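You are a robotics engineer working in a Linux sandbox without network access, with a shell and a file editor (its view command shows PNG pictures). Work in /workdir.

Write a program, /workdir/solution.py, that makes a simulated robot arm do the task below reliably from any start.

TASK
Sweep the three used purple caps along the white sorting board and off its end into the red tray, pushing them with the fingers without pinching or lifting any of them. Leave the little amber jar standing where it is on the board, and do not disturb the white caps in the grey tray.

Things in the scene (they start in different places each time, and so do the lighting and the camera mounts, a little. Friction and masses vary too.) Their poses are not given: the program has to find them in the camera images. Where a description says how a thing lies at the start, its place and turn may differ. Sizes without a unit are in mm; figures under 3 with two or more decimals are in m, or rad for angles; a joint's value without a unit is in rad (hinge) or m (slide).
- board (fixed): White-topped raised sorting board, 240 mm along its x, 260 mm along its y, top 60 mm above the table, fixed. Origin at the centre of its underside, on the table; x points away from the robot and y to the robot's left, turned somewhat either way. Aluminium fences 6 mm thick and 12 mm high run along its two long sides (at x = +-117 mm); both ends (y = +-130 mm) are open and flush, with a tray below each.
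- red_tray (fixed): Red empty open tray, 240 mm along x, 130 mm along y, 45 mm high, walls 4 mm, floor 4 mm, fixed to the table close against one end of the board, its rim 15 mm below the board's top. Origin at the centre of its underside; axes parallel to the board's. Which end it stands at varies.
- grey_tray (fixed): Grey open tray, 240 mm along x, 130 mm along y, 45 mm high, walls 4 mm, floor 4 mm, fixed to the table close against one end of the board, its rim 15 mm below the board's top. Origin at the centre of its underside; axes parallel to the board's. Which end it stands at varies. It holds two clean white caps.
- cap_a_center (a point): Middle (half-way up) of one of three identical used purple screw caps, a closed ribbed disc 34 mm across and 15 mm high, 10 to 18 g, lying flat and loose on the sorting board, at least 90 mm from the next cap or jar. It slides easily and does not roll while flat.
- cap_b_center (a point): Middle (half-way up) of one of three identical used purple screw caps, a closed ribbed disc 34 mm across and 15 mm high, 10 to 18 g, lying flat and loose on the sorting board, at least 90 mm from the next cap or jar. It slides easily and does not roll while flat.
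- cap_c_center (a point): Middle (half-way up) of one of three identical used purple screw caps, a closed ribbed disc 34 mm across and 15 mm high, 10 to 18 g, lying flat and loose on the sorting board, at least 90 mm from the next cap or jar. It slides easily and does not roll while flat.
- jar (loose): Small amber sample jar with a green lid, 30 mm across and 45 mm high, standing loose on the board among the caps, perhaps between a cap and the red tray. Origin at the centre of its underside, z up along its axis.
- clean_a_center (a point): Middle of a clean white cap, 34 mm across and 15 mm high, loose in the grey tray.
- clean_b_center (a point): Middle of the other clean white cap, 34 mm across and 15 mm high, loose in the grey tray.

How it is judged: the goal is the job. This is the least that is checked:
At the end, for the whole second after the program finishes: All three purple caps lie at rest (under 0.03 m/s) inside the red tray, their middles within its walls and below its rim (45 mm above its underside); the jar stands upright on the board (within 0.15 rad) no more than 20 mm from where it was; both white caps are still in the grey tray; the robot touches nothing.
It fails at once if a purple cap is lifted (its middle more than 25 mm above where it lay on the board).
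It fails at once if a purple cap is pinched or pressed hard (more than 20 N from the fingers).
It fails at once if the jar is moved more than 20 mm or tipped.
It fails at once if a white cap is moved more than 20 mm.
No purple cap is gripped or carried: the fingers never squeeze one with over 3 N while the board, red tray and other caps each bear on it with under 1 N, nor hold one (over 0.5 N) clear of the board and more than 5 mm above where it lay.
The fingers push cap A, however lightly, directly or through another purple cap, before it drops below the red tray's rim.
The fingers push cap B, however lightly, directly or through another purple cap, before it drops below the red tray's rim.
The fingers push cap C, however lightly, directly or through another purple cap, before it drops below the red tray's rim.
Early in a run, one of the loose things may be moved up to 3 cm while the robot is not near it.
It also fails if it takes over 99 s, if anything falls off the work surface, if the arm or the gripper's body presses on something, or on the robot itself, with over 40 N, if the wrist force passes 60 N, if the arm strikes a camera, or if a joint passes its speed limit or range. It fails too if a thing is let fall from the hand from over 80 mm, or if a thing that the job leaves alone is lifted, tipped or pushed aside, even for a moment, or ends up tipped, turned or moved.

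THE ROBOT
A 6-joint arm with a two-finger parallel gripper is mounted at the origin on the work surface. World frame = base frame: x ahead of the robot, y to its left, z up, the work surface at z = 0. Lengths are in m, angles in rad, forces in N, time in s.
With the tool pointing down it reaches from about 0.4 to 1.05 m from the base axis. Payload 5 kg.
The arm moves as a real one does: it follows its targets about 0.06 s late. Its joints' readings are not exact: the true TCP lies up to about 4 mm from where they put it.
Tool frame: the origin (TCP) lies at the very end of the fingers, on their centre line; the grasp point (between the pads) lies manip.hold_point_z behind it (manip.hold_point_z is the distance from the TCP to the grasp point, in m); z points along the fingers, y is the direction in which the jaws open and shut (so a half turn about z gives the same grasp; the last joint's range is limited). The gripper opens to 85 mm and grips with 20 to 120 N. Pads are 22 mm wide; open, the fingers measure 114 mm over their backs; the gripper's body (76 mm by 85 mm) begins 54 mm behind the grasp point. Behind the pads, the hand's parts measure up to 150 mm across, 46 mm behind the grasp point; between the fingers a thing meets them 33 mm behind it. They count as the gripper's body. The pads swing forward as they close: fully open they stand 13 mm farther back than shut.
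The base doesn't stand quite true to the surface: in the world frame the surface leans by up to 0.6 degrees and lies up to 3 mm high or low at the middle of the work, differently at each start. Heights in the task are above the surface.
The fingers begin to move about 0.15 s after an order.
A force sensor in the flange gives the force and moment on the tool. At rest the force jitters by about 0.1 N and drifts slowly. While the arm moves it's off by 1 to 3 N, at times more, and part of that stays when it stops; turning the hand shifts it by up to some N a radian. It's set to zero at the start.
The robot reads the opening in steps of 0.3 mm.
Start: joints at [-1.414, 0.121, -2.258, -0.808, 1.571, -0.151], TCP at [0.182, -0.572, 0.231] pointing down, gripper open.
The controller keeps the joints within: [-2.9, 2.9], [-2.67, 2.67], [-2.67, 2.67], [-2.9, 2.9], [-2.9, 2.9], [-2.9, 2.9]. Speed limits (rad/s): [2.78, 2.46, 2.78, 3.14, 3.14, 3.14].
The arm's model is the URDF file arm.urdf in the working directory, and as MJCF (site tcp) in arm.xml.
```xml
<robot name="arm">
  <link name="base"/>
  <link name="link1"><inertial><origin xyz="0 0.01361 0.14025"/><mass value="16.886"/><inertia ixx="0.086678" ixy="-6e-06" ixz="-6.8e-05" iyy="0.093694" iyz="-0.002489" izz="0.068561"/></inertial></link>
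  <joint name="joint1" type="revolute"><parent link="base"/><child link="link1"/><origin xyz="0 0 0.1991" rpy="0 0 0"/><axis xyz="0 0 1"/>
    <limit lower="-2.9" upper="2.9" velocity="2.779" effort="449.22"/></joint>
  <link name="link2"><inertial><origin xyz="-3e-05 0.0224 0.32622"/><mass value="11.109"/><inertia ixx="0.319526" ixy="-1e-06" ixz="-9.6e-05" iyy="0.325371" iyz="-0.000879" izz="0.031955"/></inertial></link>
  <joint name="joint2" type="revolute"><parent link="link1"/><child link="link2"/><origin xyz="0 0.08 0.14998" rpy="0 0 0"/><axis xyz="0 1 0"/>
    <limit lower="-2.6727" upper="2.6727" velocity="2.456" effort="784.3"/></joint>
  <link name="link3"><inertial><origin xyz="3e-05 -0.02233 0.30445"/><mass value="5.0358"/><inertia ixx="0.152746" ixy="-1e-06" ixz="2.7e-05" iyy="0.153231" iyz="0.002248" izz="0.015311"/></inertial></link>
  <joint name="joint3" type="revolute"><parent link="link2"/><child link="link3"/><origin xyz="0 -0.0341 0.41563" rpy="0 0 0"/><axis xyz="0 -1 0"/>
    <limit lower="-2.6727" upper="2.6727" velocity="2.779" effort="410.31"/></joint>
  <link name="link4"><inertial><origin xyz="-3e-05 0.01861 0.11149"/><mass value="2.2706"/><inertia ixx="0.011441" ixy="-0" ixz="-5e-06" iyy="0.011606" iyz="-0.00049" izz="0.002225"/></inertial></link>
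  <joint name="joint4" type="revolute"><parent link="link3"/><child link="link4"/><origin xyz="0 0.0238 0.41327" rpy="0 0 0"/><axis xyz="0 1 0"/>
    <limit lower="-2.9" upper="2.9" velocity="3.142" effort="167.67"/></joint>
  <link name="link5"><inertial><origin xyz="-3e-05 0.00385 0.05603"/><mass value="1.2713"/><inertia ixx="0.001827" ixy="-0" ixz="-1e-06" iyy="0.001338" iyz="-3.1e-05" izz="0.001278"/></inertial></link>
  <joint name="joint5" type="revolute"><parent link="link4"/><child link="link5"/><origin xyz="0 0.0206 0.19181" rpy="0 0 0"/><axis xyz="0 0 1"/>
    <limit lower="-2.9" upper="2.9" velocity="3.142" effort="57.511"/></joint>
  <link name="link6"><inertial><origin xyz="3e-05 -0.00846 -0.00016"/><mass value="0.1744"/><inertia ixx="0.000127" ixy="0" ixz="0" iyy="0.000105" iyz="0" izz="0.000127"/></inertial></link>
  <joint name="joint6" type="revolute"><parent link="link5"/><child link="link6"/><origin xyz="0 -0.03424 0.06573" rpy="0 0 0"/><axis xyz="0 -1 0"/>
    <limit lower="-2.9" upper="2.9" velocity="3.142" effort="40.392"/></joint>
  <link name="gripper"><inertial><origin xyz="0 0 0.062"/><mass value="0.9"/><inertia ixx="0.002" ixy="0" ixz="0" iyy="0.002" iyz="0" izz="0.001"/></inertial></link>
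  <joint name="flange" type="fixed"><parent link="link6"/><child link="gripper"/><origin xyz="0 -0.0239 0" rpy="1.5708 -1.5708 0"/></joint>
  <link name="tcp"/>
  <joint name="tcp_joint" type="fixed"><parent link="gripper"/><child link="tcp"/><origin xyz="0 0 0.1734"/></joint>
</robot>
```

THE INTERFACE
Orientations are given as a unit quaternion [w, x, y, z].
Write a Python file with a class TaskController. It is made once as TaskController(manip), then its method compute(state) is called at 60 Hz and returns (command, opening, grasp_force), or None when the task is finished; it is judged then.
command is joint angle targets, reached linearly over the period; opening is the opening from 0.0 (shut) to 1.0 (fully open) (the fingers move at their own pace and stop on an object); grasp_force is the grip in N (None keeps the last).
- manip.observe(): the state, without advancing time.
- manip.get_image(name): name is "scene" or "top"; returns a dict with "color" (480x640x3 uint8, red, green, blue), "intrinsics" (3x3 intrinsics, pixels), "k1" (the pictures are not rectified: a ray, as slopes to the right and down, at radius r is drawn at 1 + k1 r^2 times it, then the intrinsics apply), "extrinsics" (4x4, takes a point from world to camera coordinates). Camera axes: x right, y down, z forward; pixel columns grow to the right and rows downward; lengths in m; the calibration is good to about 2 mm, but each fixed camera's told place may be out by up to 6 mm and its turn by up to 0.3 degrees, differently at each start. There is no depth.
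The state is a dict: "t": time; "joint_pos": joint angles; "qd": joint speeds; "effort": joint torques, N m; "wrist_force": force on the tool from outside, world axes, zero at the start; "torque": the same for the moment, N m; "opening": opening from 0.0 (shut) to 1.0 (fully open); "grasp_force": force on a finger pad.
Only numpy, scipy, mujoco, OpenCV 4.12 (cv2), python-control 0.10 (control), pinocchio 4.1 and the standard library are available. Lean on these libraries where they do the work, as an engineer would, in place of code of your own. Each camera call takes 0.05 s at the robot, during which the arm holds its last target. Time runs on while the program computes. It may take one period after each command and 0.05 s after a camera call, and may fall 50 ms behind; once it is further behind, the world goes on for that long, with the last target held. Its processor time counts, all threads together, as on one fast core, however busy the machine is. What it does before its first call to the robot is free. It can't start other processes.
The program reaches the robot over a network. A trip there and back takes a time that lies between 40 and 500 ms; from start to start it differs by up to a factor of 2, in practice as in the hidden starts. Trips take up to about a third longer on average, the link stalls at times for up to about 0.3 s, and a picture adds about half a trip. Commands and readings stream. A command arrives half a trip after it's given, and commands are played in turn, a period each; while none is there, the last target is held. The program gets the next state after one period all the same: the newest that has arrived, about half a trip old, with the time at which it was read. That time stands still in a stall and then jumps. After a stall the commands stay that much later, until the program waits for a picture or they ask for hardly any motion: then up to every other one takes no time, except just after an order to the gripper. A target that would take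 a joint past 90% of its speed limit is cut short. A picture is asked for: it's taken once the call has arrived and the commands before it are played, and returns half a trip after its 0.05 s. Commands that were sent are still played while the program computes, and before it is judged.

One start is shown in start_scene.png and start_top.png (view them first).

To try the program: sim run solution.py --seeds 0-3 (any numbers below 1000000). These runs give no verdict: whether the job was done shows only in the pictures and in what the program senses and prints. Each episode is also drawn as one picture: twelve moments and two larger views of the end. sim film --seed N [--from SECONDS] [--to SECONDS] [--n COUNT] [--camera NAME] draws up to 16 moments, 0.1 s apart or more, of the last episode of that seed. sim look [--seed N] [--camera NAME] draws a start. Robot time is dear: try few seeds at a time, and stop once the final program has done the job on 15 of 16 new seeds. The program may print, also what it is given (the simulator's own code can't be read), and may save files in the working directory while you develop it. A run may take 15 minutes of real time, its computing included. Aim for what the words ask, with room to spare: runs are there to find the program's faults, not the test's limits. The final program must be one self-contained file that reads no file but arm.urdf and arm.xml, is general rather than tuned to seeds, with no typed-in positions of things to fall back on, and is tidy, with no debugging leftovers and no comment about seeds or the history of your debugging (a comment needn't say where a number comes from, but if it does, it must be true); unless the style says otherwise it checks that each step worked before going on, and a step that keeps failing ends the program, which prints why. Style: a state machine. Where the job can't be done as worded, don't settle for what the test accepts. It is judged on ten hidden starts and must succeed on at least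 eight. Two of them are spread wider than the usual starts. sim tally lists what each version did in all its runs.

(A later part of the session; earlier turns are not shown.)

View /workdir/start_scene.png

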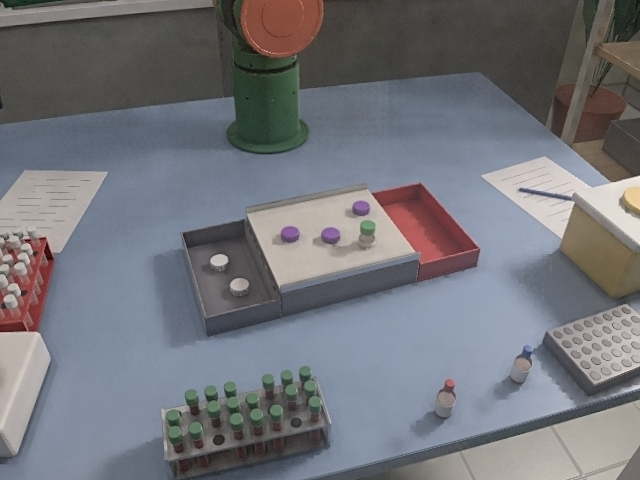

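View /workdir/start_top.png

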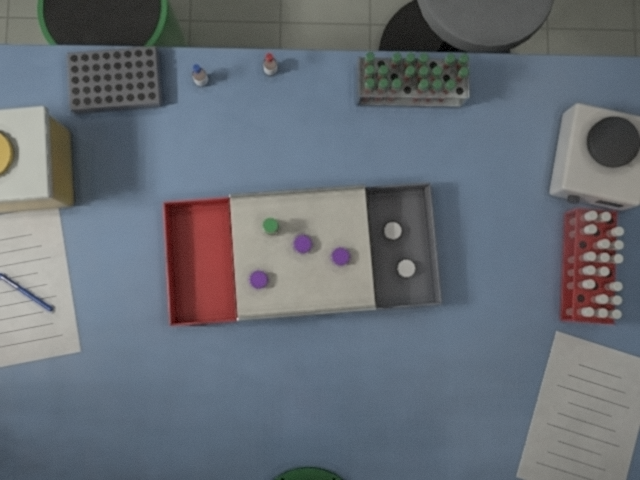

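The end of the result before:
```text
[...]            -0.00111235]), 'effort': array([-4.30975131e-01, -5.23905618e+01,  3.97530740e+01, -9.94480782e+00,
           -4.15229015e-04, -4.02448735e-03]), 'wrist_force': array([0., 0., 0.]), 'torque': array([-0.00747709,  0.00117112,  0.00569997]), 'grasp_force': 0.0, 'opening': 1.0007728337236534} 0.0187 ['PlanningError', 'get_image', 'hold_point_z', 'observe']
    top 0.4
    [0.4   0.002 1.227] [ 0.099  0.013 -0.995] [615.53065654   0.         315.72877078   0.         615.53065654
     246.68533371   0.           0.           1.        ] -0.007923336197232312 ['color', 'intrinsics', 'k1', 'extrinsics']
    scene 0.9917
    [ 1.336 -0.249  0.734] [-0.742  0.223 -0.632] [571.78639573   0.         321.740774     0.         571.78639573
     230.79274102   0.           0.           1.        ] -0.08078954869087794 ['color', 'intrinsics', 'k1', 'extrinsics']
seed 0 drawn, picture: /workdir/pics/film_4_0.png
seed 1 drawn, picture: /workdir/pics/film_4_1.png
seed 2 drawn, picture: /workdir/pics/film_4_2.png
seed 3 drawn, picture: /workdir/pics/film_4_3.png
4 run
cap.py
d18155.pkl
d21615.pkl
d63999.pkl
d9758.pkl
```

```bash
cd /workdir; cat > dev/k.py <<'E'
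import mujoco,numpy as np
from scipy.spatial.transform import Rotation as R
m=mujoco.MjModel.from_xml_path('arm.xml');d=mujoco.MjData(m)
q0=np.array([-1.414, 0.121, -2.258, -0.808, 1.571, -0.151])
def fk(q):
    d.qpos[:]=q;mujoco.mj_kinematics(m,d);mujoco.mj_comPos(m,d);return d.site_xpos[0].copy(),d.site_xmat[0].reshape(3,3).copy()
print(fk(q0));print(d.xpos.round(3))
def ik(p,Rd,q):
    q=q.copy();J=np.zeros((6,6))
    for i in range(200):
        a,b=fk(q);mujoco.mj_jacSite(m,d,J[:3],J[3:],0)
        e=np.r_[p-a,R.from_matrix(Rd@b.T).as_rotvec()]
        dq=np.linalg.solve(J.T@J+1e-6*np.eye(6),J.T@e);q+=dq*min(1,.2/max(abs(dq).max(),1e-9))
    return q
R0=np.diag([1,-1,-1.])
for tilt in(0,.1,.2,.3):
  for z in (.064,.13):
    for r in(.36,.38,.4,.42,.45,.5,.7):
        q=ik(np.array([r,0,z]),R.from_rotvec([0,tilt,0]).as_matrix()@R0,np.r_[0,q0[1:]]);print(tilt,z,r,q.round(2),d.xpos[3].round(2),d.xpos[4].round(2))
E
python dev/k.py
```

View /workdir/pics/film_4_0.png

```text
(array([ 0.18186221, -0.57176299,  0.23126483]), array([[ 3.02955760e-01, -9.53004605e-01,  1.72870733e-04],
       [-9.53004606e-01, -3.02955717e-01,  2.34091997e-04],
       [-1.70718575e-04, -2.35666124e-04, -9.99999958e-01]]))
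[[ 0.     0.     0.   ]
 [ 0.     0.     0.199]
 [ 0.079  0.012  0.349]
 [ 0.053 -0.042  0.762]
 [ 0.121 -0.321  0.463]
 [ 0.172 -0.507  0.463]
 [ 0.182 -0.572  0.429]
 [ 0.182 -0.572  0.405]]
0 0.064 0.36 [-0.25  0.68 -2.89 -2.    1.57 -0.25] [ 0.27 -0.02  0.67] [0.11 0.04 0.3 ]
0 0.064 0.38 [-0.24  0.62 -2.84 -1.89  1.57 -0.24] [ 0.24 -0.01  0.69] [0.12 0.04 0.3 ]
0 0.064 0.4 [-0.23  0.57 -2.8  -1.8   1.57 -0.23] [ 0.23 -0.01  0.7 ] [0.14 0.04 0.3 ]
0 0.064 0.42 [-0.22  0.55 -2.75 -1.73  1.57 -0.22] [ 0.22 -0.    0.7 ] [0.16 0.04 0.3 ]
0 0.064 0.45 [-0.2   0.53 -2.68 -1.63  1.57 -0.2 ] [0.21 0.   0.71] [0.19 0.03 0.3 ]
0 0.064 0.5 [-0.18  0.53 -2.55 -1.51  1.57 -0.18] [0.21 0.01 0.71] [0.24 0.03 0.3 ]
0 0.064 0.7 [-0.13  0.69 -2.02 -1.14  1.57 -0.13] [0.27 0.01 0.67] [0.44 0.01 0.3 ]
0 0.13 0.36 [-0.25  0.   -2.92 -1.35  1.57 -0.25] [0.01 0.04 0.76] [0.11 0.04 0.36]
0 0.13 0.38 [-0.24  0.05 -2.87 -1.34  1.57 -0.24] [0.03 0.04 0.76] [0.12 0.04 0.36]
0 0.13 0.4 [-0.23  0.08 -2.82 -1.33  1.57 -0.23] [0.04 0.04 0.76] [0.14 0.04 0.36]
0 0.13 0.42 [-0.22  0.12 -2.77 -1.32  1.57 -0.22] [0.06 0.03 0.76] [0.16 0.04 0.36]
0 0.13 0.45 [-0.2   0.17 -2.69 -1.29  1.57 -0.2 ] [0.08 0.03 0.76] [0.19 0.03 0.36]
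0 0.13 0.5 [-0.18  0.24 -2.57 -1.24  1.57 -0.18] [0.11 0.03 0.75] [0.24 0.03 0.36]
0 0.13 0.7 [-0.13  0.53 -2.03 -0.99  1.57 -0.13] [0.21 0.02 0.71] [0.44 0.01 0.36]
0.1 0.064 0.36 [-0.24  0.42 -2.85 -1.6   1.55 -0.24] [0.17 0.01 0.73] [0.13 0.04 0.32]
0.1 0.064 0.38 [-0.23  0.4  -2.8  -1.53  1.55 -0.22] [0.17 0.01 0.73] [0.15 0.04 0.32]
0.1 0.064 0.4 [-0.22  0.39 -2.75 -1.48  1.55 -0.21] [0.17 0.01 0.73] [0.17 0.03 0.32]
0.1 0.064 0.42 [-0.21  0.4  -2.7  -1.43  1.55 -0.2 ] [0.17 0.01 0.73] [0.19 0.03 0.32]
0.1 0.064 0.45 [-0.19  0.41 -2.63 -1.37  1.55 -0.19] [0.17 0.01 0.73] [0.22 0.03 0.32]
0.1 0.064 0.5 [-0.17  0.44 -2.5  -1.27  1.55 -0.17] [0.18 0.01 0.72] [0.27 0.02 0.32]
0.1 0.064 0.7 [-0.13  0.66 -1.96 -0.95  1.56 -0.12] [0.26 0.01 0.68] [0.47 0.01 0.32]
0.1 0.13 0.36 [-0.24 -0.14 -2.85 -1.04  1.55 -0.24] [-0.04  0.06  0.76] [0.13 0.04 0.39]
0.1 0.13 0.38 [-0.23 -0.07 -2.8  -1.06  1.55 -0.22] [-0.02  0.05  0.76] [0.15 0.04 0.39]
0.1 0.13 0.4 [-0.22 -0.02 -2.75 -1.06  1.55 -0.21] [0.   0.05 0.76] [0.17 0.03 0.39]
0.1 0.13 0.42 [-0.21  0.03 -2.7  -1.06  1.55 -0.2 ] [0.02 0.04 0.76] [0.19 0.03 0.39]
0.1 0.13 0.45 [-0.19  0.09 -2.63 -1.05  1.55 -0.19] [0.05 0.04 0.76] [0.22 0.03 0.39]
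0.1 0.13 0.5 [-0.17  0.19 -2.5  -1.02  1.55 -0.17] [0.08 0.03 0.76] [0.27 0.02 0.39]
0.1 0.13 0.7 [-0.13  0.52 -1.96 -0.8   1.56 -0.12] [0.21 0.02 0.71] [0.47 0.01 0.39]
0.2 0.064 0.36 [-0.22  0.25 -2.79 -1.28  1.53 -0.22] [0.11 0.02 0.75] [0.16 0.04 0.34]
0.2 0.064 0.38 [-0.21  0.26 -2.74 -1.24  1.53 -0.21] [0.12 0.02 0.75] [0.17 0.03 0.34]
0.2 0.064 0.4 [-0.2   0.28 -2.69 -1.21  1.53 -0.2 ] [0.12 0.02 0.75] [0.19 0.03 0.34]
0.2 0.064 0.42 [-0.2   0.3  -2.64 -1.17  1.53 -0.19] [0.13 0.02 0.75] [0.21 0.03 0.34]
0.2 0.064 0.45 [-0.18  0.33 -2.57 -1.13  1.53 -0.18] [0.14 0.02 0.74] [0.24 0.03 0.34]
0.2 0.064 0.5 [-0.17  0.39 -2.44 -1.06  1.54 -0.16] [0.16 0.02 0.73] [0.29 0.02 0.34]
0.2 0.064 0.7 [-0.12  0.65 -1.88 -0.76  1.55 -0.12] [0.25 0.02 0.68] [0.49 0.01 0.34]
0.2 0.13 0.36 [-0.22 -0.18 -2.77 -0.82  1.53 -0.22] [-0.06  0.06  0.76] [0.16 0.04 0.41]
0.2 0.13 0.38 [-0.21 -0.12 -2.72 -0.84  1.53 -0.21] [-0.04  0.06  0.76] [0.17 0.03 0.41]
0.2 0.13 0.4 [-0.2  -0.06 -2.67 -0.85  1.53 -0.2 ] [-0.01  0.05  0.76] [0.19 0.03 0.41]
0.2 0.13 0.42 [-0.2  -0.01 -2.62 -0.85  1.53 -0.19] [0.01 0.05 0.76] [0.21 0.03 0.41]
0.2 0.13 0.45 [-0.18  0.06 -2.55 -0.84  1.53 -0.18] [0.03 0.04 0.76] [0.24 0.03 0.41]
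0.2 0.13 0.5 [-0.17  0.17 -2.42 -0.82  1.54 -0.16] [0.08 0.03 0.76] [0.29 0.02 0.41]
0.2 0.13 0.7 [-0.12  0.52 -1.87 -0.62  1.55 -0.12] [0.21 0.02 0.71] [0.49 0.01 0.41]
0.3 0.064 0.36 [-0.21  0.16 -2.72 -1.02  1.51 -0.2 ] [0.07 0.03 0.76] [0.18 0.03 0.36]
0.3 0.064 0.38 [-0.2   0.19 -2.67 -1.    1.51 -0.19] [0.09 0.03 0.76] [0.2  0.03 0.36]
0.3 0.064 0.4 [-0.19  0.22 -2.62 -0.98  1.51 -0.19] [0.1  0.03 0.75] [0.22 0.03 0.36]
0.3 0.064 0.42 [-0.19  0.25 -2.57 -0.95  1.52 -0.18] [0.11 0.03 0.75] [0.24 0.03 0.36]
0.3 0.064 0.45 [-0.18  0.29 -2.49 -0.92  1.52 -0.17] [0.13 0.02 0.75] [0.27 0.02 0.36]
0.3 0.064 0.5 [-0.16  0.36 -2.36 -0.86  1.52 -0.15] [0.15 0.02 0.74] [0.32 0.02 0.36]
0.3 0.064 0.7 [-0.12  0.65 -1.79 -0.58  1.54 -0.11] [0.26 0.02 0.68] [0.52 0.01 0.36]
0.3 0.13 0.36 [-0.21 -0.18 -2.68 -0.64  1.51 -0.2 ] [-0.06  0.06  0.76] [0.18 0.03 0.43]
0.3 0.13 0.38 [-0.2  -0.12 -2.64 -0.66  1.51 -0.19] [-0.04  0.05  0.76] [0.2  0.03 0.43]
0.3 0.13 0.4 [-0.19 -0.06 -2.59 -0.66  1.51 -0.19] [-0.02  0.05  0.76] [0.22 0.03 0.43]
0.3 0.13 0.42 [-0.19 -0.01 -2.54 -0.67  1.52 -0.18] [0.01 0.05 0.76] [0.24 0.03 0.43]
0.3 0.13 0.45 [-0.18  0.06 -2.46 -0.66  1.52 -0.17] [0.03 0.04 0.76] [0.27 0.02 0.43]
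0.3 0.13 0.5 [-0.16  0.17 -2.34 -0.64  1.52 -0.15] [0.08 0.03 0.76] [0.32 0.02 0.43]
0.3 0.13 0.7 [-0.12  0.54 -1.78 -0.44  1.54 -0.11] [0.22 0.02 0.71] [0.52 0.01 0.43]
```

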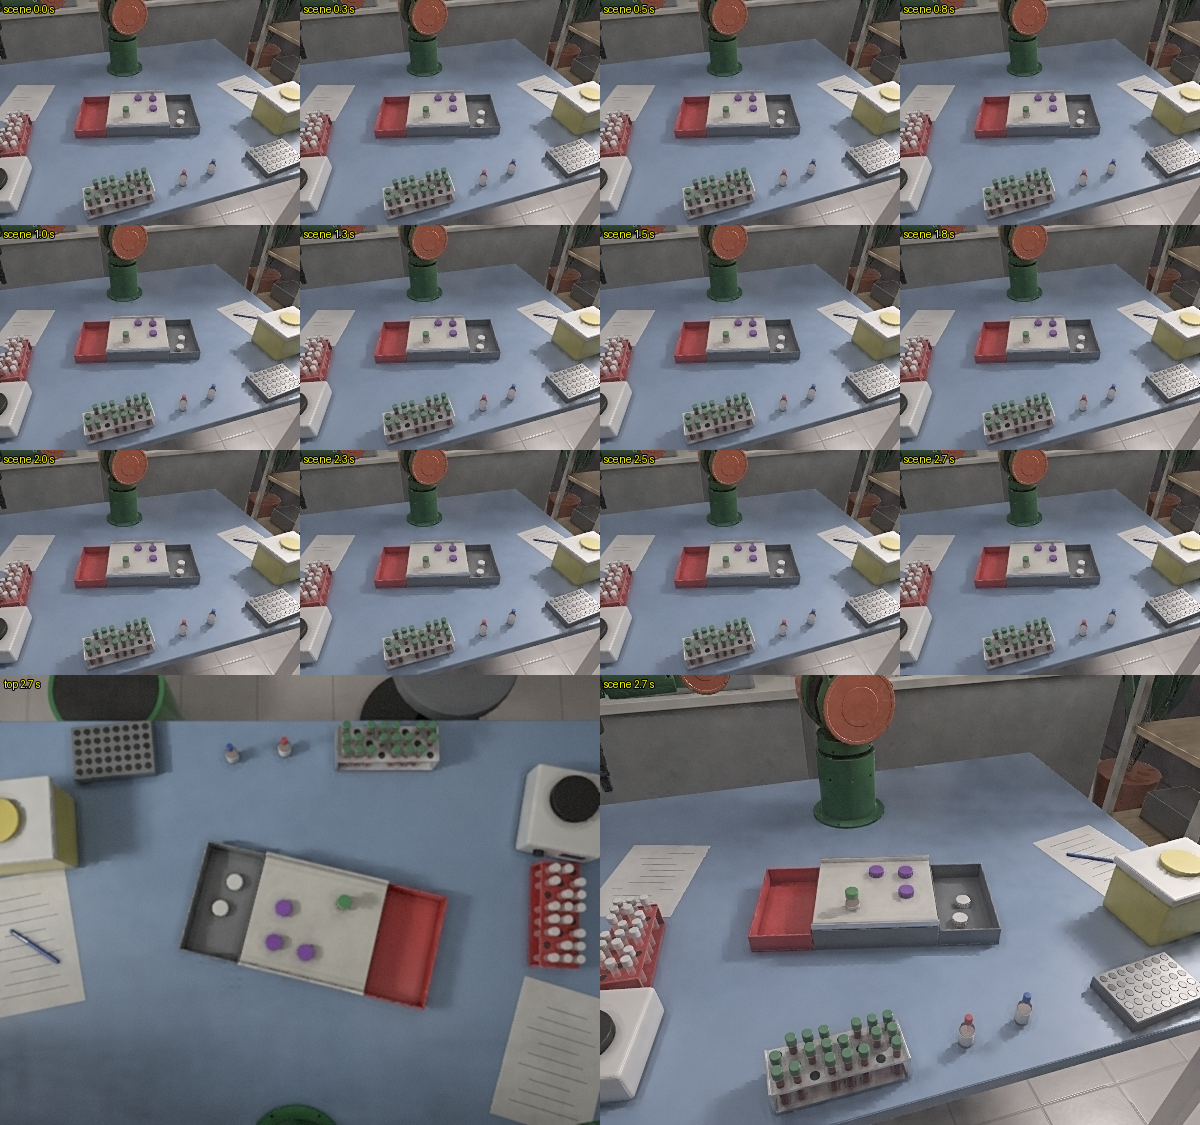

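```bash
cd /workdir; cat > dev/v.py <<'E'
import cv2,pickle,glob,numpy as np
rows=[]
for f in sorted(glob.glob('dev/d*.pkl')):
    d=pickle.load(open(f,'rb'))
    a=cv2.resize(d['top']['color'][130:380,100:490],None,fx=2,fy=2,interpolation=cv2.INTER_CUBIC)
    b=cv2.resize(d['scene']['color'][110:360,130:520],None,fx=2,fy=2,interpolation=cv2.INTER_CUBIC)
    rows.append(np.hstack([a,b]))
cv2.imwrite('/tmp/a.png',np.vstack(rows[:3])[...,::-1])
for i in list(range(1,25)):
    im=cv2.imread(f'pics/look_{i}.png');h=cv2.cvtColor(im,cv2.COLOR_BGR2HSV)
    o=[]
    for n,lo,hi in(('p',(122,70,40),(155,255,255)),('g',(50,60,40),(90,255,255)),('r',(170,100,30),(180,255,255))):
        m=cv2.inRange(h[120:380,100:520],lo,hi)>0; o.append((n,m.sum(),np.percentile(h[120:380,100:520][m],[10,50,90],axis=0).T.astype(int).tolist()))
    if i%3==0:print(i,o)
E
python dev/v.py
```

View /tmp/a.png

```text
3 [('p', np.int64(716), [[137, 137, 138], [86, 121, 133], [113, 135, 145]]), ('g', np.int64(140), [[62, 64, 64], [69, 92, 104], [107, 113, 117]]), ('r', np.int64(442), [[177, 178, 179], [104, 119, 154], [79, 106, 128]])]
6 [('p', np.int64(719), [[137, 137, 138], [84, 119, 131], [110, 131, 140]]), ('g', np.int64(161), [[62, 64, 65], [68, 92, 107], [109, 123, 128]]), ('r', np.int64(497), [[177, 178, 179], [105, 128, 179], [81, 104, 123]])]
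9 [('p', np.int64(680), [[137, 138, 139], [85, 120, 130], [116, 131, 140]]), ('g', np.int64(157), [[59, 63, 64], [65, 94, 107], [121, 128, 133]]), ('r', np.int64(363), [[177, 178, 179], [104, 124, 149], [100, 118, 129]])]
12 [('p', np.int64(681), [[138, 138, 140], [84, 117, 128], [113, 129, 139]]), ('g', np.int64(155), [[58, 63, 64], [65, 91, 105], [110, 117, 121]]), ('r', np.int64(406), [[177, 179, 179], [104, 132, 182], [67, 94, 115]])]
15 [('p', np.int64(688), [[140, 140, 143], [82, 109, 121], [86, 143, 165]]), ('g', np.int64(2224), [[62, 64, 68], [64, 80, 100], [51, 80, 117]]), ('r', np.int64(1588), [[175, 176, 179], [110, 124, 145], [61, 83, 107]])]
18 [('p', np.int64(797), [[139, 140, 143], [84, 107, 116], [90, 137, 151]]), ('g', np.int64(2275), [[63, 65, 69], [71, 85, 99], [51, 84, 100]]), ('r', np.int64(1501), [[177, 178, 179], [114, 134, 144], [103, 136, 145]])]
21 [('p', np.int64(513), [[139, 139, 141], [77, 91, 103], [123, 167, 178]]), ('g', np.int64(3150), [[68, 70, 73], [67, 82, 89], [59, 66, 80]]), ('r', np.int64(2176), [[178, 179, 179], [120, 135, 145], [107, 123, 135]])]
24 [('p', np.int64(557), [[140, 141, 144], [82, 108, 121], [95, 146, 166]]), ('g', np.int64(2306), [[63, 65, 70], [67, 83, 102], [51, 86, 116]]), ('r', np.int64(1454), [[174, 175, 179], [106, 115, 150], [73, 94, 122]])]
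```

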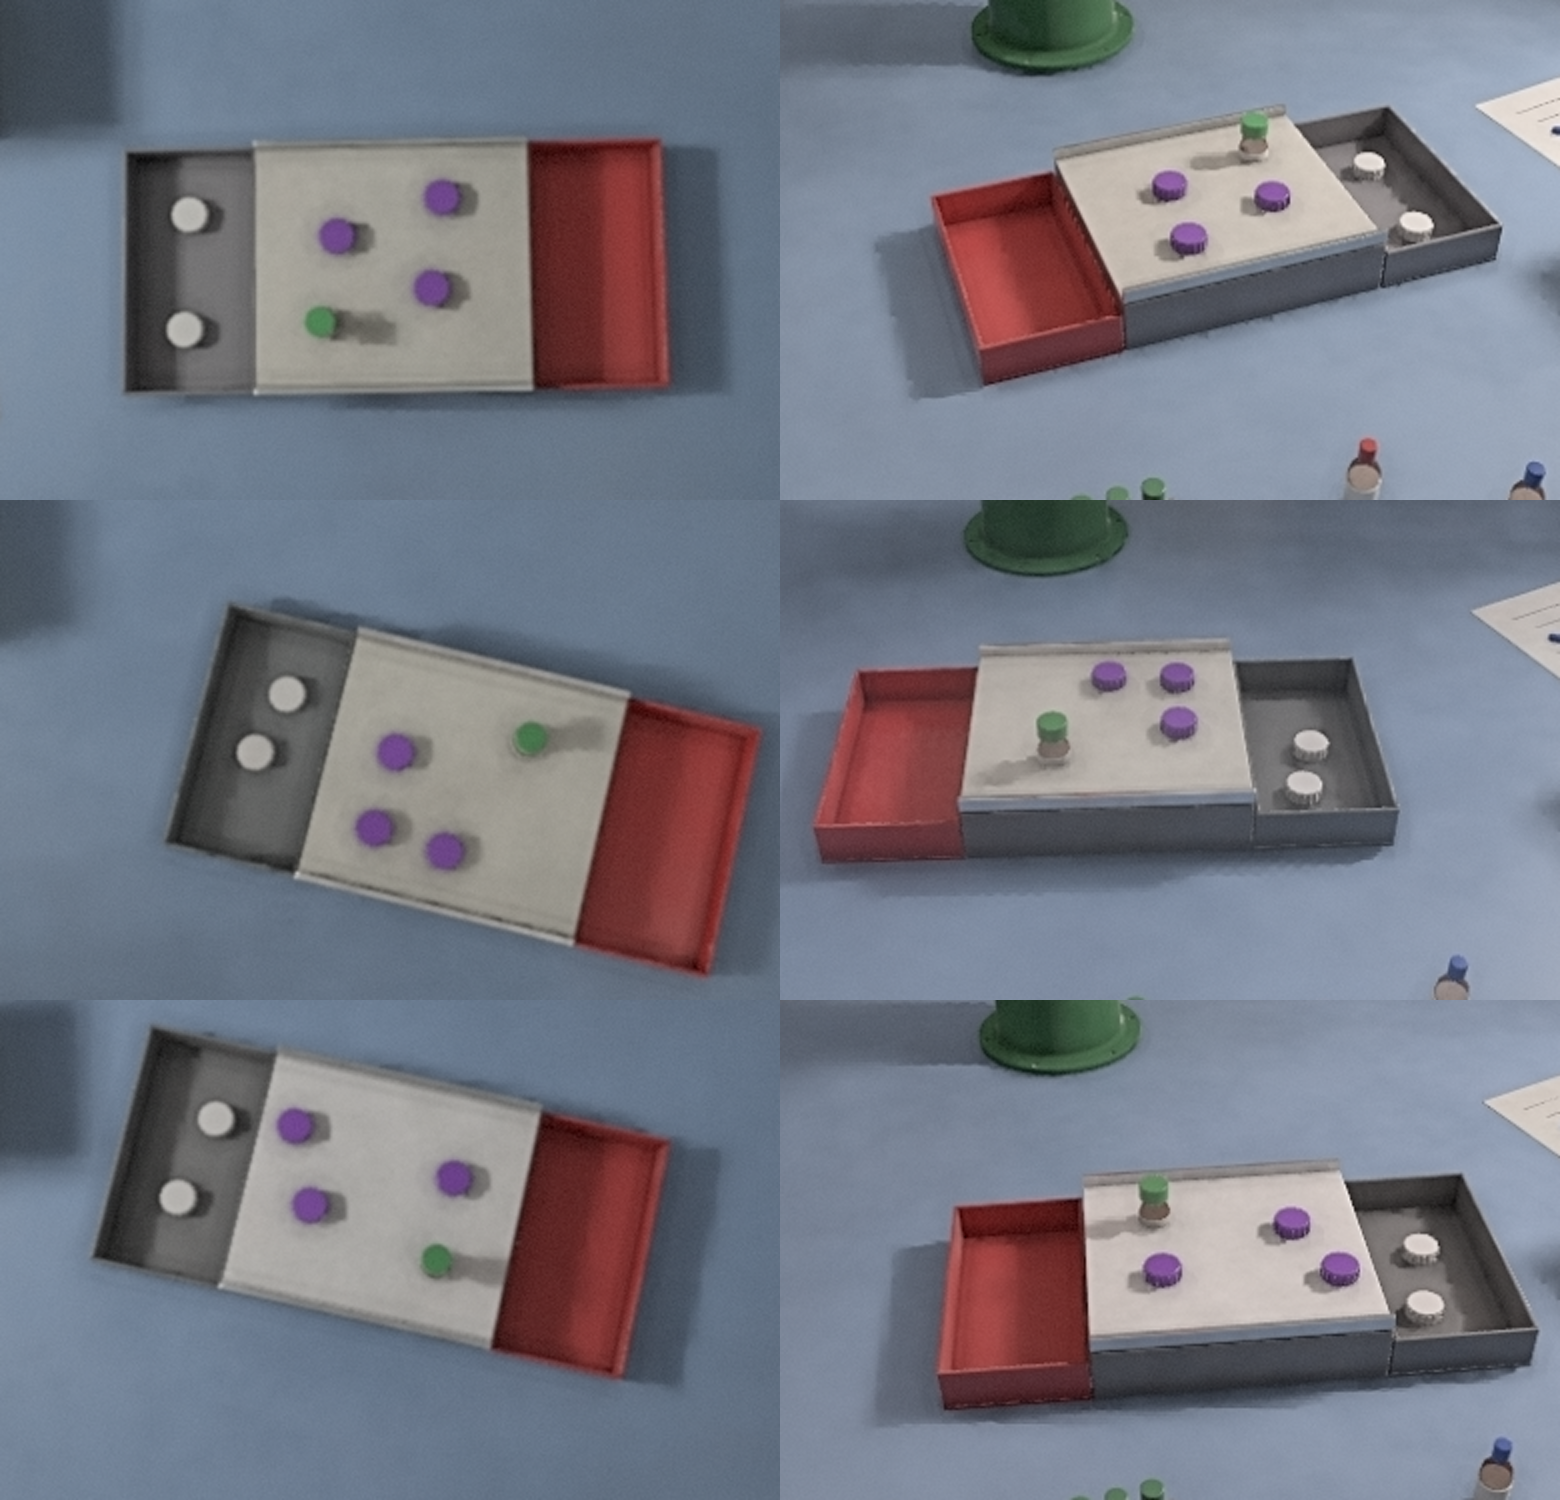

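```bash
cd /workdir; cat > dev/core.py <<'E'
import enum
import heapq
import os

import cv2
import mujoco
import numpy as np
from scipy import ndimage
from scipy.optimize import least_squares
from scipy.spatial.transform import Rotation

cv2.setNumThreads(1)
DT = 1 / 60

# The things, from the task description (m).
BOARD_TOP, BOARD_HALF_X, BOARD_HALF_Y = 0.060, 0.120, 0.130
FENCE_INNER, FENCE_HEIGHT = 0.114, 0.012
TRAY_LENGTH, TRAY_RIM, TRAY_FLOOR = 0.130, 0.045, 0.004
CAP_RADIUS, CAP_HEIGHT, CAP_COUNT = 0.017, 0.015, 3
JAR_RADIUS, JAR_HEIGHT = 0.015, 0.045

# Colour ranges in OpenCV's HSV: hue, its tolerance, least saturation, least value.
PURPLE, GREEN, RED = (138, 15, 60, 35), (65, 20, 55, 35), (0, 10, 90, 30)


class StepFailed(Exception):
    """A step did not work; the message says why."""


def unit(angle):
    return np.array([np.cos(angle), np.sin(angle)])


def turn2(angle):
    c, s = np.cos(angle), np.sin(angle)
    return np.array([[c, -s], [s, c]])


def wrap(angle):
    return (angle + np.pi) % (2 * np.pi) - np.pi


def at_height(xy, z):
    xy = np.asarray(xy, float)
    return np.concatenate([xy, np.broadcast_to(z, xy.shape[:-1])[..., None]], axis=-1)


# ---------------------------------------------------------------- vision

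class Picture:
    """One camera image with its calibration."""

    def __init__(self, shot):
        self.rgb = np.ascontiguousarray(shot["color"])
        self.hsv = cv2.cvtColor(cv2.GaussianBlur(self.rgb, (3, 3), 0.7), cv2.COLOR_RGB2HSV)
        self.matrix = np.array(shot["intrinsics"], float)
        self.distortion = np.array([shot["k1"], 0, 0, 0], float)
        extrinsics = np.array(shot["extrinsics"], float)
        self.rotation, self.shift = extrinsics[:3, :3], extrinsics[:3, 3]
        self.eye = -self.rotation.T @ self.shift

    def project(self, points):
        """Pixels (column, row) of world points."""
        local = np.reshape(points, (-1, 3)) @ self.rotation.T + self.shift
        pixels, _ = cv2.projectPoints(local, np.zeros(3), np.zeros(3), self.matrix, self.distortion)
        return pixels.reshape(np.shape(points)[:-1] + (2,))

    def locate(self, pixels, z):
        """World (x, y) where the rays through the pixels meet height z."""
        slopes = cv2.undistortPoints(np.array(pixels, float).reshape(-1, 1, 2), self.matrix, self.distortion)
        rays = at_height(slopes[:, 0], 1.0) @ self.rotation
        hits = self.eye[:2] + rays[:, :2] * (z - self.eye[2]) / rays[:, 2:]
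        return hits.reshape(np.shape(pixels))

    def sample(self, channel, points):
        """Interpolated values of a one-channel image at world points."""
        pixels = self.project(points)
        return ndimage.map_coordinates(channel, [pixels[..., 1], pixels[..., 0]], order=1, mode="nearest")

    def blobs(self, colour, least=25):
        """The pixels (column, row) of each connected patch of a colour."""
        hue, tolerance, saturation, value = colour
        off_hue = np.abs((self.hsv[..., 0].astype(int) - hue + 90) % 180 - 90)
        mask = (off_hue <= tolerance) & (self.hsv[..., 1] >= saturation) & (self.hsv[..., 2] >= value)
        count, labels, stats, _ = cv2.connectedComponentsWithStats(mask.astype(np.uint8))
        found = []
        for label in range(1, count):
            left, top, width, height, area = stats[label]
            if area >= least:
                rows, columns = np.nonzero(labels[top:top + height, left:left + width] == label)
                found.append(np.column_stack([columns + left, rows + top]).astype(float))
        return found

    def pixel_area(self, pixel, z):
        """The area that one pixel covers on the level plane at height z."""
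        corners = self.locate(pixel + np.array([[0, 0], [1, 0], [0, 1]]), z)
        return abs(np.linalg.det(corners[1:] - corners[0]))


class Board:
    """The board's frame, turned so that +y always leads to the red tray."""

    def __init__(self, centre, yaw):
        self.centre, self.yaw = np.array(centre), yaw

    def to_world(self, xy):
        return np.asarray(xy) @ turn2(self.yaw).T + self.centre

    def from_world(self, xy):
        return (np.asarray(xy) - self.centre) @ turn2(self.yaw)


def find_board(top):
    """Guess the board's pose from the red tray, then fit it to the edges in the picture."""
    for blob in sorted(top.blobs(RED, least=2000), key=len, reverse=True):
        points = top.locate(blob, TRAY_RIM)
        centre, sides, degrees = cv2.minAreaRect(points.astype(np.float32))
        filled = len(blob) * top.pixel_area(blob.mean(0), TRAY_RIM) / (sides[0] * sides[1])
        if abs(max(sides) - 2 * BOARD_HALF_X) < 0.025 and abs(min(sides) - TRAY_LENGTH) < 0.025 and filled > 0.7:
            break
    else:
        raise StepFailed("the red tray is not in the top picture")
    long_side = np.radians(degrees) + (0 if sides[0] > sides[1] else np.pi / 2)
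    green = top.rgb[..., 1].astype(float)
    redness = top.rgb[..., 0] / (green + top.rgb[..., 0] + 1)
    patch = np.mgrid[-0.1:0.1:9j, -0.1:0.1:9j].reshape(2, -1).T
    guesses = [Board(centre - (BOARD_HALF_Y + TRAY_LENGTH / 2) * unit(yaw + np.pi / 2), yaw)
               for yaw in (long_side, long_side + np.pi)]

    def whiteness(guess):
        return np.median(top.sample(top.rgb.min(2).astype(float), at_height(guess.to_world(patch), BOARD_TOP)))

    board = max(guesses, key=whiteness)

    # Each edge: the channel that falls across it, its height, its axis and place, points along it.
    edges = [(green, BOARD_TOP, 1, sign * BOARD_HALF_Y, np.linspace(-0.1, 0.1, 21)) for sign in (-1, 1)]
    edges += [(redness, TRAY_RIM, 0, sign * BOARD_HALF_X, np.linspace(0.15, 0.245, 12)) for sign in (-1, 1)]
    across = np.linspace(-0.012, 0.012, 49)
    seen = []
    for channel, z, axis, place, along in edges:
        grid = np.empty((len(along), len(across), 2))
        grid[..., axis] = place + np.sign(place) * across
        grid[..., 1 - axis] = along[:, None]
        slope = ndimage.gaussian_filter1d(top.sample(channel, at_height(board.to_world(grid), z)), 2, order=1)
        seen.append(board.to_world(grid[np.arange(len(along)), slope.argmin(1)]))

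    def misfit(pose):
        trial = Board(pose[:2], pose[2])
        return np.concatenate([trial.from_world(points)[:, edge[2]] - edge[3] for points, edge in zip(seen, edges)])

    fit = least_squares(misfit, np.append(board.centre, board.yaw), loss="soft_l1", f_scale=0.002)
    if np.percentile(np.abs(fit.fun), 75) > 0.004:
        raise StepFailed("the board's edges do not fit its size")
    return Board(fit.x[:2], fit.x[2])
E
cat > dev/t1.py <<'E'
exec(open('dev/core.py').read())
import pickle,glob
fs=sorted(glob.glob('dev/d*.pkl'))
ds=[pickle.load(open(f,'rb')) for f in fs]
for i in range(1,13):
    d={'top':dict(ds[0]['top']),'scene':None}; d['top']['color']=cv2.imread(f'pics/look_{i}.png')[...,::-1]; ds.append(d)
for d in ds:
    t=Picture(d['top']);b=find_board(t)
    c=np.array([t.locate(x.mean(0),.0675) for x in t.blobs(PURPLE)])
    j=np.array([t.locate(x.mean(0),.102) for x in t.blobs(GREEN)]);j=j[(abs(b.from_world(j))<.13).all(1)]
    a=np.vstack([c,j]);D=np.linalg.norm(a[:,None]-a,axis=2)+np.eye(4)
    print(b.centre.round(3),round(wrap(b.yaw),3),(b.from_world(a)*1e3).round().tolist(),'rmin',np.linalg.norm(c,axis=1).min().round(3),D.min().round(3),[round(len(x)*t.pixel_area(x.mean(0),.07)*1e6) for x in t.blobs(PURPLE)])
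    if d['scene']:
        s=Picture(d['scene']);cs=np.array([s.locate(x.mean(0),.0675) for x in s.blobs(PURPLE)])
        print('   ',[(1e3*(cs[np.linalg.norm(cs-p,axis=1).argmin()]-p)).round(1).tolist() for p in c])
E
python dev/t1.py
```

```text
[0.483 0.054] -3.102 [[-65.0, 48.0], [-30.0, -51.0], [21.0, 37.0], [52.0, -64.0]] rmin 0.464 0.083 [915, 905, 931]
    [[3.9, 1.9], [3.9, 1.8], [6.4, 1.4]]
[ 0.491 -0.039] 2.899 [[-13.0, -69.0], [60.0, -71.0], [66.0, -3.0], [-51.0, 49.0]] rmin 0.428 0.069 [912, 890, 894]
    [[-22.4, 3.7], [-24.3, 4.1], [-23.9, 3.4]]
[0.574 0.041] 2.937 [[-48.0, -97.0], [-32.0, 63.0], [23.0, -65.0], [51.0, 64.0]] rmin 0.575 0.078 [956, 941, 927]
    [[-8.7, 2.8], [-6.0, 3.0], [-7.9, 2.6]]
[0.479 0.135] -2.916 [[-44.0, 87.0], [21.0, 91.0], [59.0, -81.0], [-54.0, -59.0]] rmin 0.451 0.065 [868, 859, 883]
    [[10.5, -10.9], [10.6, -10.0], [9.3, -10.8]]
[ 0.466 -0.014] 2.944 [[-18.0, -70.0], [56.0, -73.0], [63.0, -4.0], [-56.0, 51.0]] rmin 0.405 0.07 [943, 923, 923]
[0.456 0.143] -2.874 [[-44.0, 88.0], [21.0, 92.0], [59.0, -81.0], [-55.0, -58.0]] rmin 0.43 0.065 [874, 867, 889]
Traceback (most recent call last):
  File "/workdir/dev/t1.py", line 8, in <module>
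    t=Picture(d['top']);b=find_board(t)
                          ~~~~~~~~~~^^^
  File "<string>", line 153, in find_board
StepFailed: the board's edges do not fit its size
```

```bash
cd /workdir; sed -e 's/    if np.percentile(np.abs(fit.fun), 75) > 0.004:/    print([np.round(1e3*np.percentile(p,[10,50,90]),1).tolist() for p in np.split(fit.fun,[21,42,54])],np.round(sides,3))\n    if 0:/' dev/core.py > /tmp/core.py; sed 's#dev/core.py#/tmp/core.py#' dev/t1.py > /tmp/t1.py; python /tmp/t1.py
```

```text
[[-0.8, -0.3, -0.2], [0.2, 0.3, 0.7], [1.1, 2.1, 2.7], [-6.9, -2.9, -0.8]] [0.238 0.129]
[0.483 0.054] -3.102 [[-65.0, 48.0], [-30.0, -51.0], [21.0, 37.0], [52.0, -64.0]] rmin 0.464 0.083 [915, 905, 931]
    [[3.9, 1.9], [3.9, 1.8], [6.4, 1.4]]
[[-1.3, -1.0, -0.6], [0.6, 0.9, 1.5], [-0.4, 0.4, 6.9], [-1.8, -0.5, 0.1]] [0.129 0.239]
[ 0.491 -0.039] 2.899 [[-13.0, -69.0], [60.0, -71.0], [66.0, -3.0], [-51.0, 49.0]] rmin 0.428 0.069 [912, 890, 894]
    [[-22.4, 3.7], [-24.3, 4.1], [-23.9, 3.4]]
[[-1.5, -1.2, -0.9], [1.0, 1.2, 1.5], [2.2, 2.5, 3.8], [-4.9, -4.2, -1.4]] [0.129 0.239]
[0.574 0.041] 2.937 [[-48.0, -97.0], [-32.0, 63.0], [23.0, -65.0], [51.0, 64.0]] rmin 0.575 0.078 [956, 941, 927]
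    [[-8.7, 2.8], [-6.0, 3.0], [-7.9, 2.6]]
[[-1.0, -0.4, -0.4], [0.1, 0.6, 0.6], [0.9, 0.9, 1.9], [-1.6, -1.1, -0.7]] [0.239 0.129]
[0.479 0.135] -2.916 [[-44.0, 87.0], [21.0, 91.0], [59.0, -81.0], [-54.0, -59.0]] rmin 0.451 0.065 [868, 859, 883]
    [[10.5, -10.9], [10.6, -10.0], [9.3, -10.8]]
[[-4.7, -3.4, -1.8], [1.8, 3.0, 4.1], [-2.8, -1.7, 4.1], [-0.4, 0.3, 1.1]] [0.131 0.243]
[ 0.466 -0.014] 2.944 [[-18.0, -70.0], [56.0, -73.0], [63.0, -4.0], [-56.0, 51.0]] rmin 0.405 0.07 [943, 923, 923]
[[-1.1, -0.9, -0.7], [0.6, 0.8, 1.1], [1.3, 1.3, 2.3], [-1.8, -1.6, -1.2]] [0.239 0.129]
[0.456 0.143] -2.874 [[-44.0, 88.0], [21.0, 92.0], [59.0, -81.0], [-55.0, -58.0]] rmin 0.43 0.065 [874, 867, 889]
[[-1.4, -0.9, -0.8], [0.6, 1.1, 1.2], [3.4, 4.3, 5.8], [-5.2, -4.2, -2.4]] [0.128 0.236]
[0.55  0.065] 2.945 [[-49.0, -96.0], [-32.0, 63.0], [22.0, -64.0], [49.0, 65.0]] rmin 0.557 0.078 [946, 915, 927]
[[-0.6, -0.3, -0.2], [0.1, 0.3, 0.8], [1.6, 2.1, 3.1], [-6.9, -4.3, -0.9]] [0.238 0.129]
[0.484 0.054] -3.102 [[-65.0, 48.0], [-30.0, -52.0], [21.0, 37.0], [52.0, -64.0]] rmin 0.464 0.083 [918, 902, 934]
[[-0.2, 0.4, 0.9], [-0.6, -0.6, -0.2], [1.1, 4.8, 8.9], [-2.9, -2.5, -2.4]] [0.129 0.238]
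[ 0.533 -0.029] 2.94 [[-59.0, -63.0], [5.0, -87.0], [-9.0, 90.0], [47.0, 67.0]] rmin 0.537 0.061 [906, 897, 916]
[[-2.1, -1.4, -0.7], [0.9, 1.4, 1.8], [-1.7, -1.2, 8.1], [-0.4, 0.2, 1.1]] [0.128 0.243]
[0.578 0.   ] -0.078 [[54.0, -39.0], [26.0, -96.0], [-8.0, -20.0], [-41.0, 67.0]] rmin 0.569 0.063 [946, 923, 915]
[[-1.9, -1.7, -1.6], [1.3, 1.7, 1.9], [-0.9, -0.6, -0.3], [0.2, 0.7, 1.2]] [0.127 0.24 ]
[ 0.53  -0.012] -0.047 [[67.0, 78.0], [53.0, -36.0], [-28.0, 24.0], [-65.0, -53.0]] rmin 0.503 0.085 [880, 855, 825]
[[-2.7, -2.5, -1.9], [2.1, 2.4, 2.6], [-1.2, -1.0, -0.5], [0.3, 0.7, 1.2]] [0.133 0.243]
[0.469 0.125] 3.003 [[-33.0, -65.0], [-34.0, 3.0], [20.0, 37.0], [-54.0, 62.0]] rmin 0.453 0.063 [940, 939, 918]
[[-1.8, -1.5, -1.3], [1.2, 1.6, 1.8], [-2.7, -0.0, 4.1], [-6.8, -0.0, 0.7]] [0.242 0.13 ]
[0.582 0.027] 0.141 [[40.0, 90.0], [-14.0, -57.0], [-10.0, 13.0], [48.0, -65.0]] rmin 0.571 0.063 [899, 861, 869]
[[-0.5, -0.0, -0.0], [-0.0, 0.5, 0.5], [0.6, 1.1, 9.6], [-6.0, -1.4, -0.9]] [0.238 0.127]
[0.489 0.047] 0.187 [[57.0, 61.0], [-7.0, 43.0], [-31.0, -51.0], [67.0, -56.0]] rmin 0.468 0.067 [882, 896, 867]
[[-0.2, 0.1, 0.3], [-0.4, -0.1, 0.2], [0.6, 5.8, 6.7], [-3.1, -2.5, -1.8]] [0.127 0.238]
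[ 0.61  -0.018] 2.962 [[1.0, 29.0], [44.0, -59.0], [60.0, 77.0], [-48.0, 67.0]] rmin 0.544 0.062 [853, 846, 888]
[[0.1, 0.2, 0.5], [-0.6, -0.4, 0.1], [2.3, 4.3, 7.4], [-5.1, -3.7, -2.8]] [0.124 0.235]
[ 0.47  -0.041] -0.204 [[17.0, 36.0], [-11.0, -79.0], [-52.0, 85.0], [58.0, -66.0]] rmin 0.44 0.07 [859, 862, 834]
```

```bash
cd /workdir; python - <<'E'
s=open('dev/core.py').read()
s=s.replace("redness = top.rgb[..., 0] / (green + top.rgb[..., 0] + 1)","redness = np.minimum(top.rgb[..., 0] / (green + top.rgb[..., 0] + 1), 0.62)")
open('dev/core.py','w').write(s)
E
sed -e 's/    if np.percentile(np.abs(fit.fun), 75) > 0.004:/    print([np.round(1e3*np.percentile(p,[10,50,90]),1).tolist() for p in np.split(fit.fun,[21,42,54])],np.round(sides,3))\n    if 0:/' dev/core.py > /tmp/core.py;python /tmp/t1.py | grep '^\[\['
cat dev/core.py > dev/exp.py; cat >> dev/exp.py <<'E'
import pickle
class Arm:
    def __init__(self):
        self.model = mujoco.MjModel.from_xml_path("arm.xml"); self.data = mujoco.MjData(self.model)
    def forward(self, q):
        self.data.qpos[:] = q
        mujoco.mj_kinematics(self.model, self.data); mujoco.mj_comPos(self.model, self.data)
        return self.data.site_xpos[0].copy(), self.data.site_xmat[0].reshape(3, 3).copy()
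    def inverse(self, p, R, q):
        q=q.copy();J=np.zeros((6,6))
        for _ in range(50):
            a,b=self.forward(q);mujoco.mj_jacSite(self.model,self.data,J[:3],J[3:],0)
            e=np.r_[p-a,Rotation.from_matrix(R@b.T).as_rotvec()]
            if abs(e).max()<1e-6:break
            dq=np.linalg.solve(J,e);q+=dq*min(1,.3/abs(dq).max())
        return q
def ori(xy,h):
    r=np.linalg.norm(xy);lean=3.7*max(0,.475-r)
    return (Rotation.from_rotvec(lean*np.array([-xy[1],xy[0],0])/r)*Rotation.from_euler('z',h)).as_matrix()@np.diag([1,-1,-1.])
class TaskController:
    def __init__(s,m):
        s.m=m;s.arm=Arm();s.g=s.run();s.log=[];s.q=None;s.op=.26;s.ims=[]
    def compute(s,st):
        s.st=st
        if s.q is None:s.q=np.array(st['joint_pos'])
        try: next(s.g)
        except StopIteration:
            pickle.dump((s.log,s.ims),open('/workdir/dev/exp.pkl','wb'));return None
        s.log.append(np.r_[st['t'],s.arm.forward(s.q)[0],s.arm.forward(st['joint_pos'])[0],st['wrist_force'],st['opening'],st['joint_pos'],s.q])
        return s.q,s.op,20
    def go(s,p,h,T):
        q0=s.q.copy();q1=s.arm.inverse(p,ori(p[:2],h),q0);n=int(T*60)
        for i in range(1,n+1):
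            u=i/n;s.q=q0+(q1-q0)*(u**3*(10-15*u+6*u*u));yield
    def wait(s,T):
        for i in range(int(T*60)):yield
    def snap(s):
        s.ims.append(({c:s.m.get_image(c) for c in('scene','top')},s.m.observe()))
    def run(s):
        s.snap();b=find_board(Picture(s.ims[0][0]['top']))
        for k,(spot,h) in enumerate((((-.07,-.025),-.27),((.045,.07),-.27))):
            xy=b.to_world(spot)
            yield from s.go(np.r_[xy,.15],h,1 if k else 2)
            yield from s.go(np.r_[xy,.12],h,.5)
            yield from s.go(np.r_[xy,.074+.006*k],h,1)
            yield from s.wait(.6)
            f0=s.st['wrist_force'][2];z=.074+.006*k
            while z>.048 and s.st['wrist_force'][2]-f0<2.5:
                zm=s.arm.forward(s.st['joint_pos'])[0][2]
                if zm-z<.0012:z-=.003/60
                s.q=s.arm.inverse(np.r_[xy,z],ori(xy,h),s.q);yield
            print('touch',z,zm)
            yield from s.wait(.6)
            yield from s.go(np.r_[xy,z+.004],h,.3)
            yield from s.wait(.3);s.snap()
            if k==0:
                yield from s.go(np.r_[xy,.125],h,.7)
            else:
                yield from s.go(np.r_[xy,z+.010],h+1.57,1.2);yield from s.wait(.3);s.snap()
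E
sim run dev/exp.py --seeds 0
```

```text
[[-0.7, -0.4, -0.1], [0.1, 0.4, 0.8], [-1.2, -0.7, -0.3], [0.2, 0.8, 1.3]] [0.238 0.129]
[[-1.3, -1.1, -0.7], [0.8, 0.9, 1.3], [-2.0, -1.6, -1.1], [0.8, 1.4, 1.9]] [0.129 0.239]
[[-1.7, -1.3, -0.8], [0.8, 1.2, 1.6], [-1.8, -1.3, -0.3], [0.7, 1.2, 1.6]] [0.129 0.239]
[[-1.0, -0.4, -0.4], [0.1, 0.6, 0.6], [-0.7, -0.6, -0.2], [0.3, 0.4, 0.9]] [0.239 0.129]
[[-3.5, -3.2, -2.9], [2.6, 3.2, 3.7], [-3.5, -3.2, -2.8], [3.0, 3.3, 3.5]] [0.131 0.243]
[[-1.1, -0.9, -0.6], [0.6, 0.9, 1.1], [-0.6, -0.5, -0.1], [-0.1, 0.4, 0.5]] [0.239 0.129]
[[-1.3, -0.9, -0.8], [0.5, 1.1, 1.2], [-0.3, 0.2, 1.5], [-0.8, -0.4, 0.1]] [0.128 0.236]
[[-0.7, -0.3, -0.2], [0.2, 0.3, 0.8], [-1.2, -0.7, -0.7], [0.3, 0.8, 1.3]] [0.238 0.129]
[[-0.1, 0.4, 0.9], [-0.6, -0.6, -0.1], [-1.0, -0.5, -0.0], [-0.0, 0.5, 1.0]] [0.129 0.238]
[[-1.7, -1.4, -1.1], [0.9, 1.4, 1.8], [-3.6, -2.9, -2.5], [2.4, 2.8, 3.0]] [0.128 0.243]
[[-1.8, -1.7, -1.6], [1.3, 1.7, 1.9], [-2.5, -1.8, -1.5], [1.5, 2.0, 2.5]] [0.127 0.24 ]
[[-2.7, -2.4, -2.0], [2.1, 2.4, 2.6], [-3.7, -3.3, -3.2], [2.8, 3.6, 3.7]] [0.133 0.243]
[[-1.8, -1.5, -1.3], [1.2, 1.6, 1.8], [-3.6, -2.5, -2.0], [2.4, 2.5, 3.0]] [0.242 0.13 ]
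[[-0.5, -0.1, 0.0], [-0.1, 0.4, 0.5], [-0.8, -0.6, 0.1], [0.1, 0.7, 0.7]] [0.238 0.127]
[[-0.2, 0.0, 0.4], [-0.3, -0.1, 0.2], [-2.0, -0.9, -0.2], [-0.2, 1.3, 2.3]] [0.127 0.238]
[[0.1, 0.2, 0.5], [-0.6, -0.4, 0.1], [1.1, 1.1, 2.1], [-1.8, -1.4, -0.5]] [0.124 0.235]
seed 0: stopped at 12.20 s: the force at the wrist passed 60 N (12.2 s)
  peaks (forces smoothed over 0.04 s; joint_speed as a share of its limit): {'wrist_N': 60.85, 'joint_speed': 0.41}
  printed:
    touch 0.05865000000000115 0.059853363625640255
seed 0 drawn, picture: /workdir/pics/film_5_0.png
1 run
```

View /workdir/pics/film_5_0.png

```bash
cd /workdir; ls dev; sim film --seed 0 --from 10.7 --to 12.2 --n 16
```

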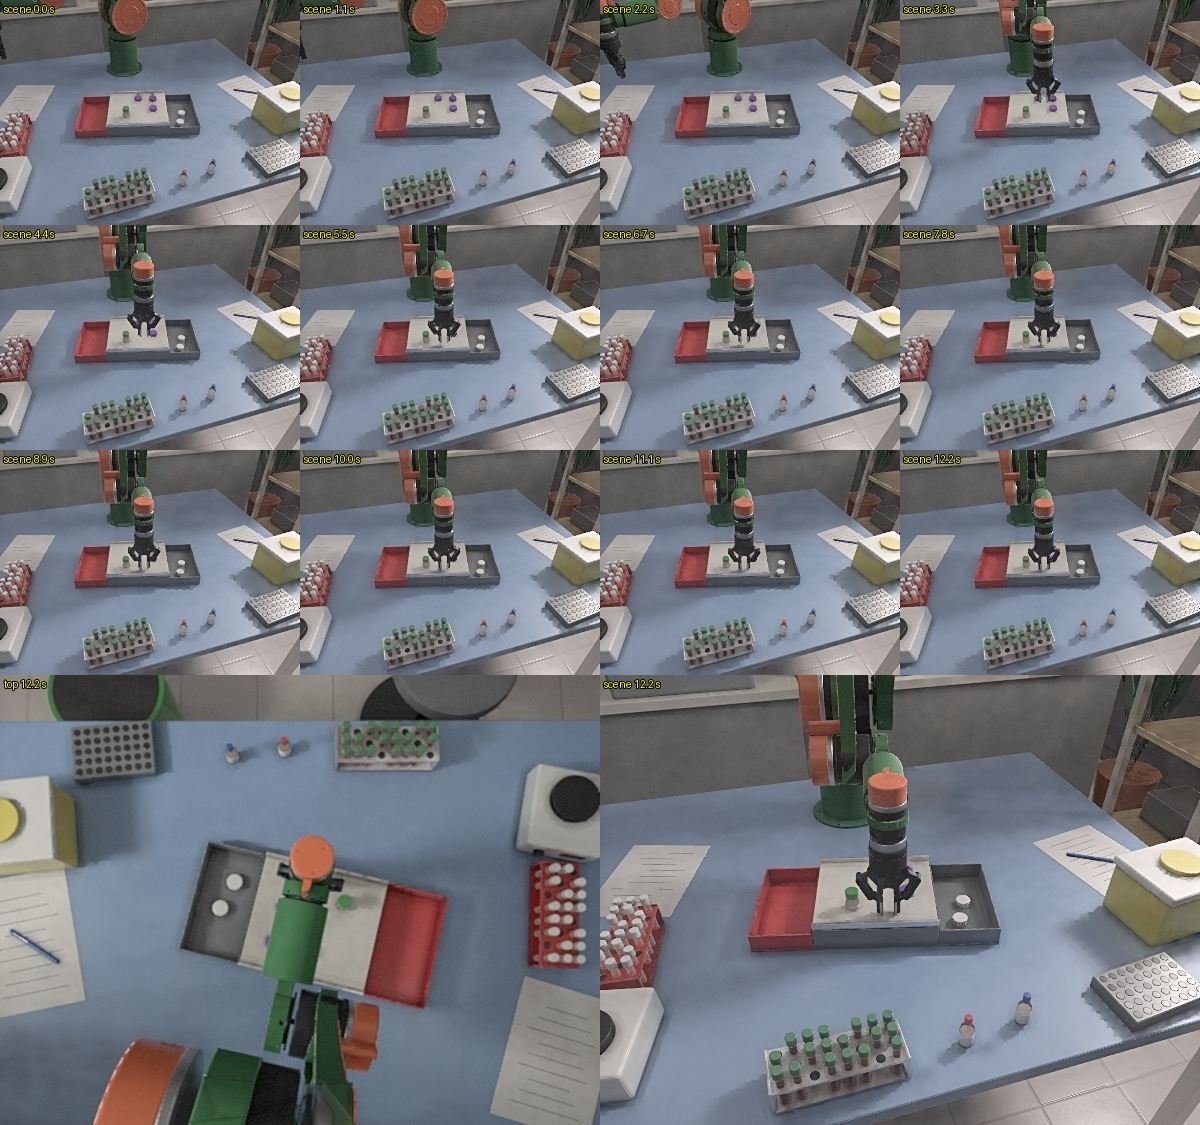

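```text
cap.py
core.py
d18155.pkl
d21615.pkl
d63999.pkl
d9758.pkl
exp.py
k.py
t1.py
v.py
picture: /workdir/pics/part_0_0.png
```

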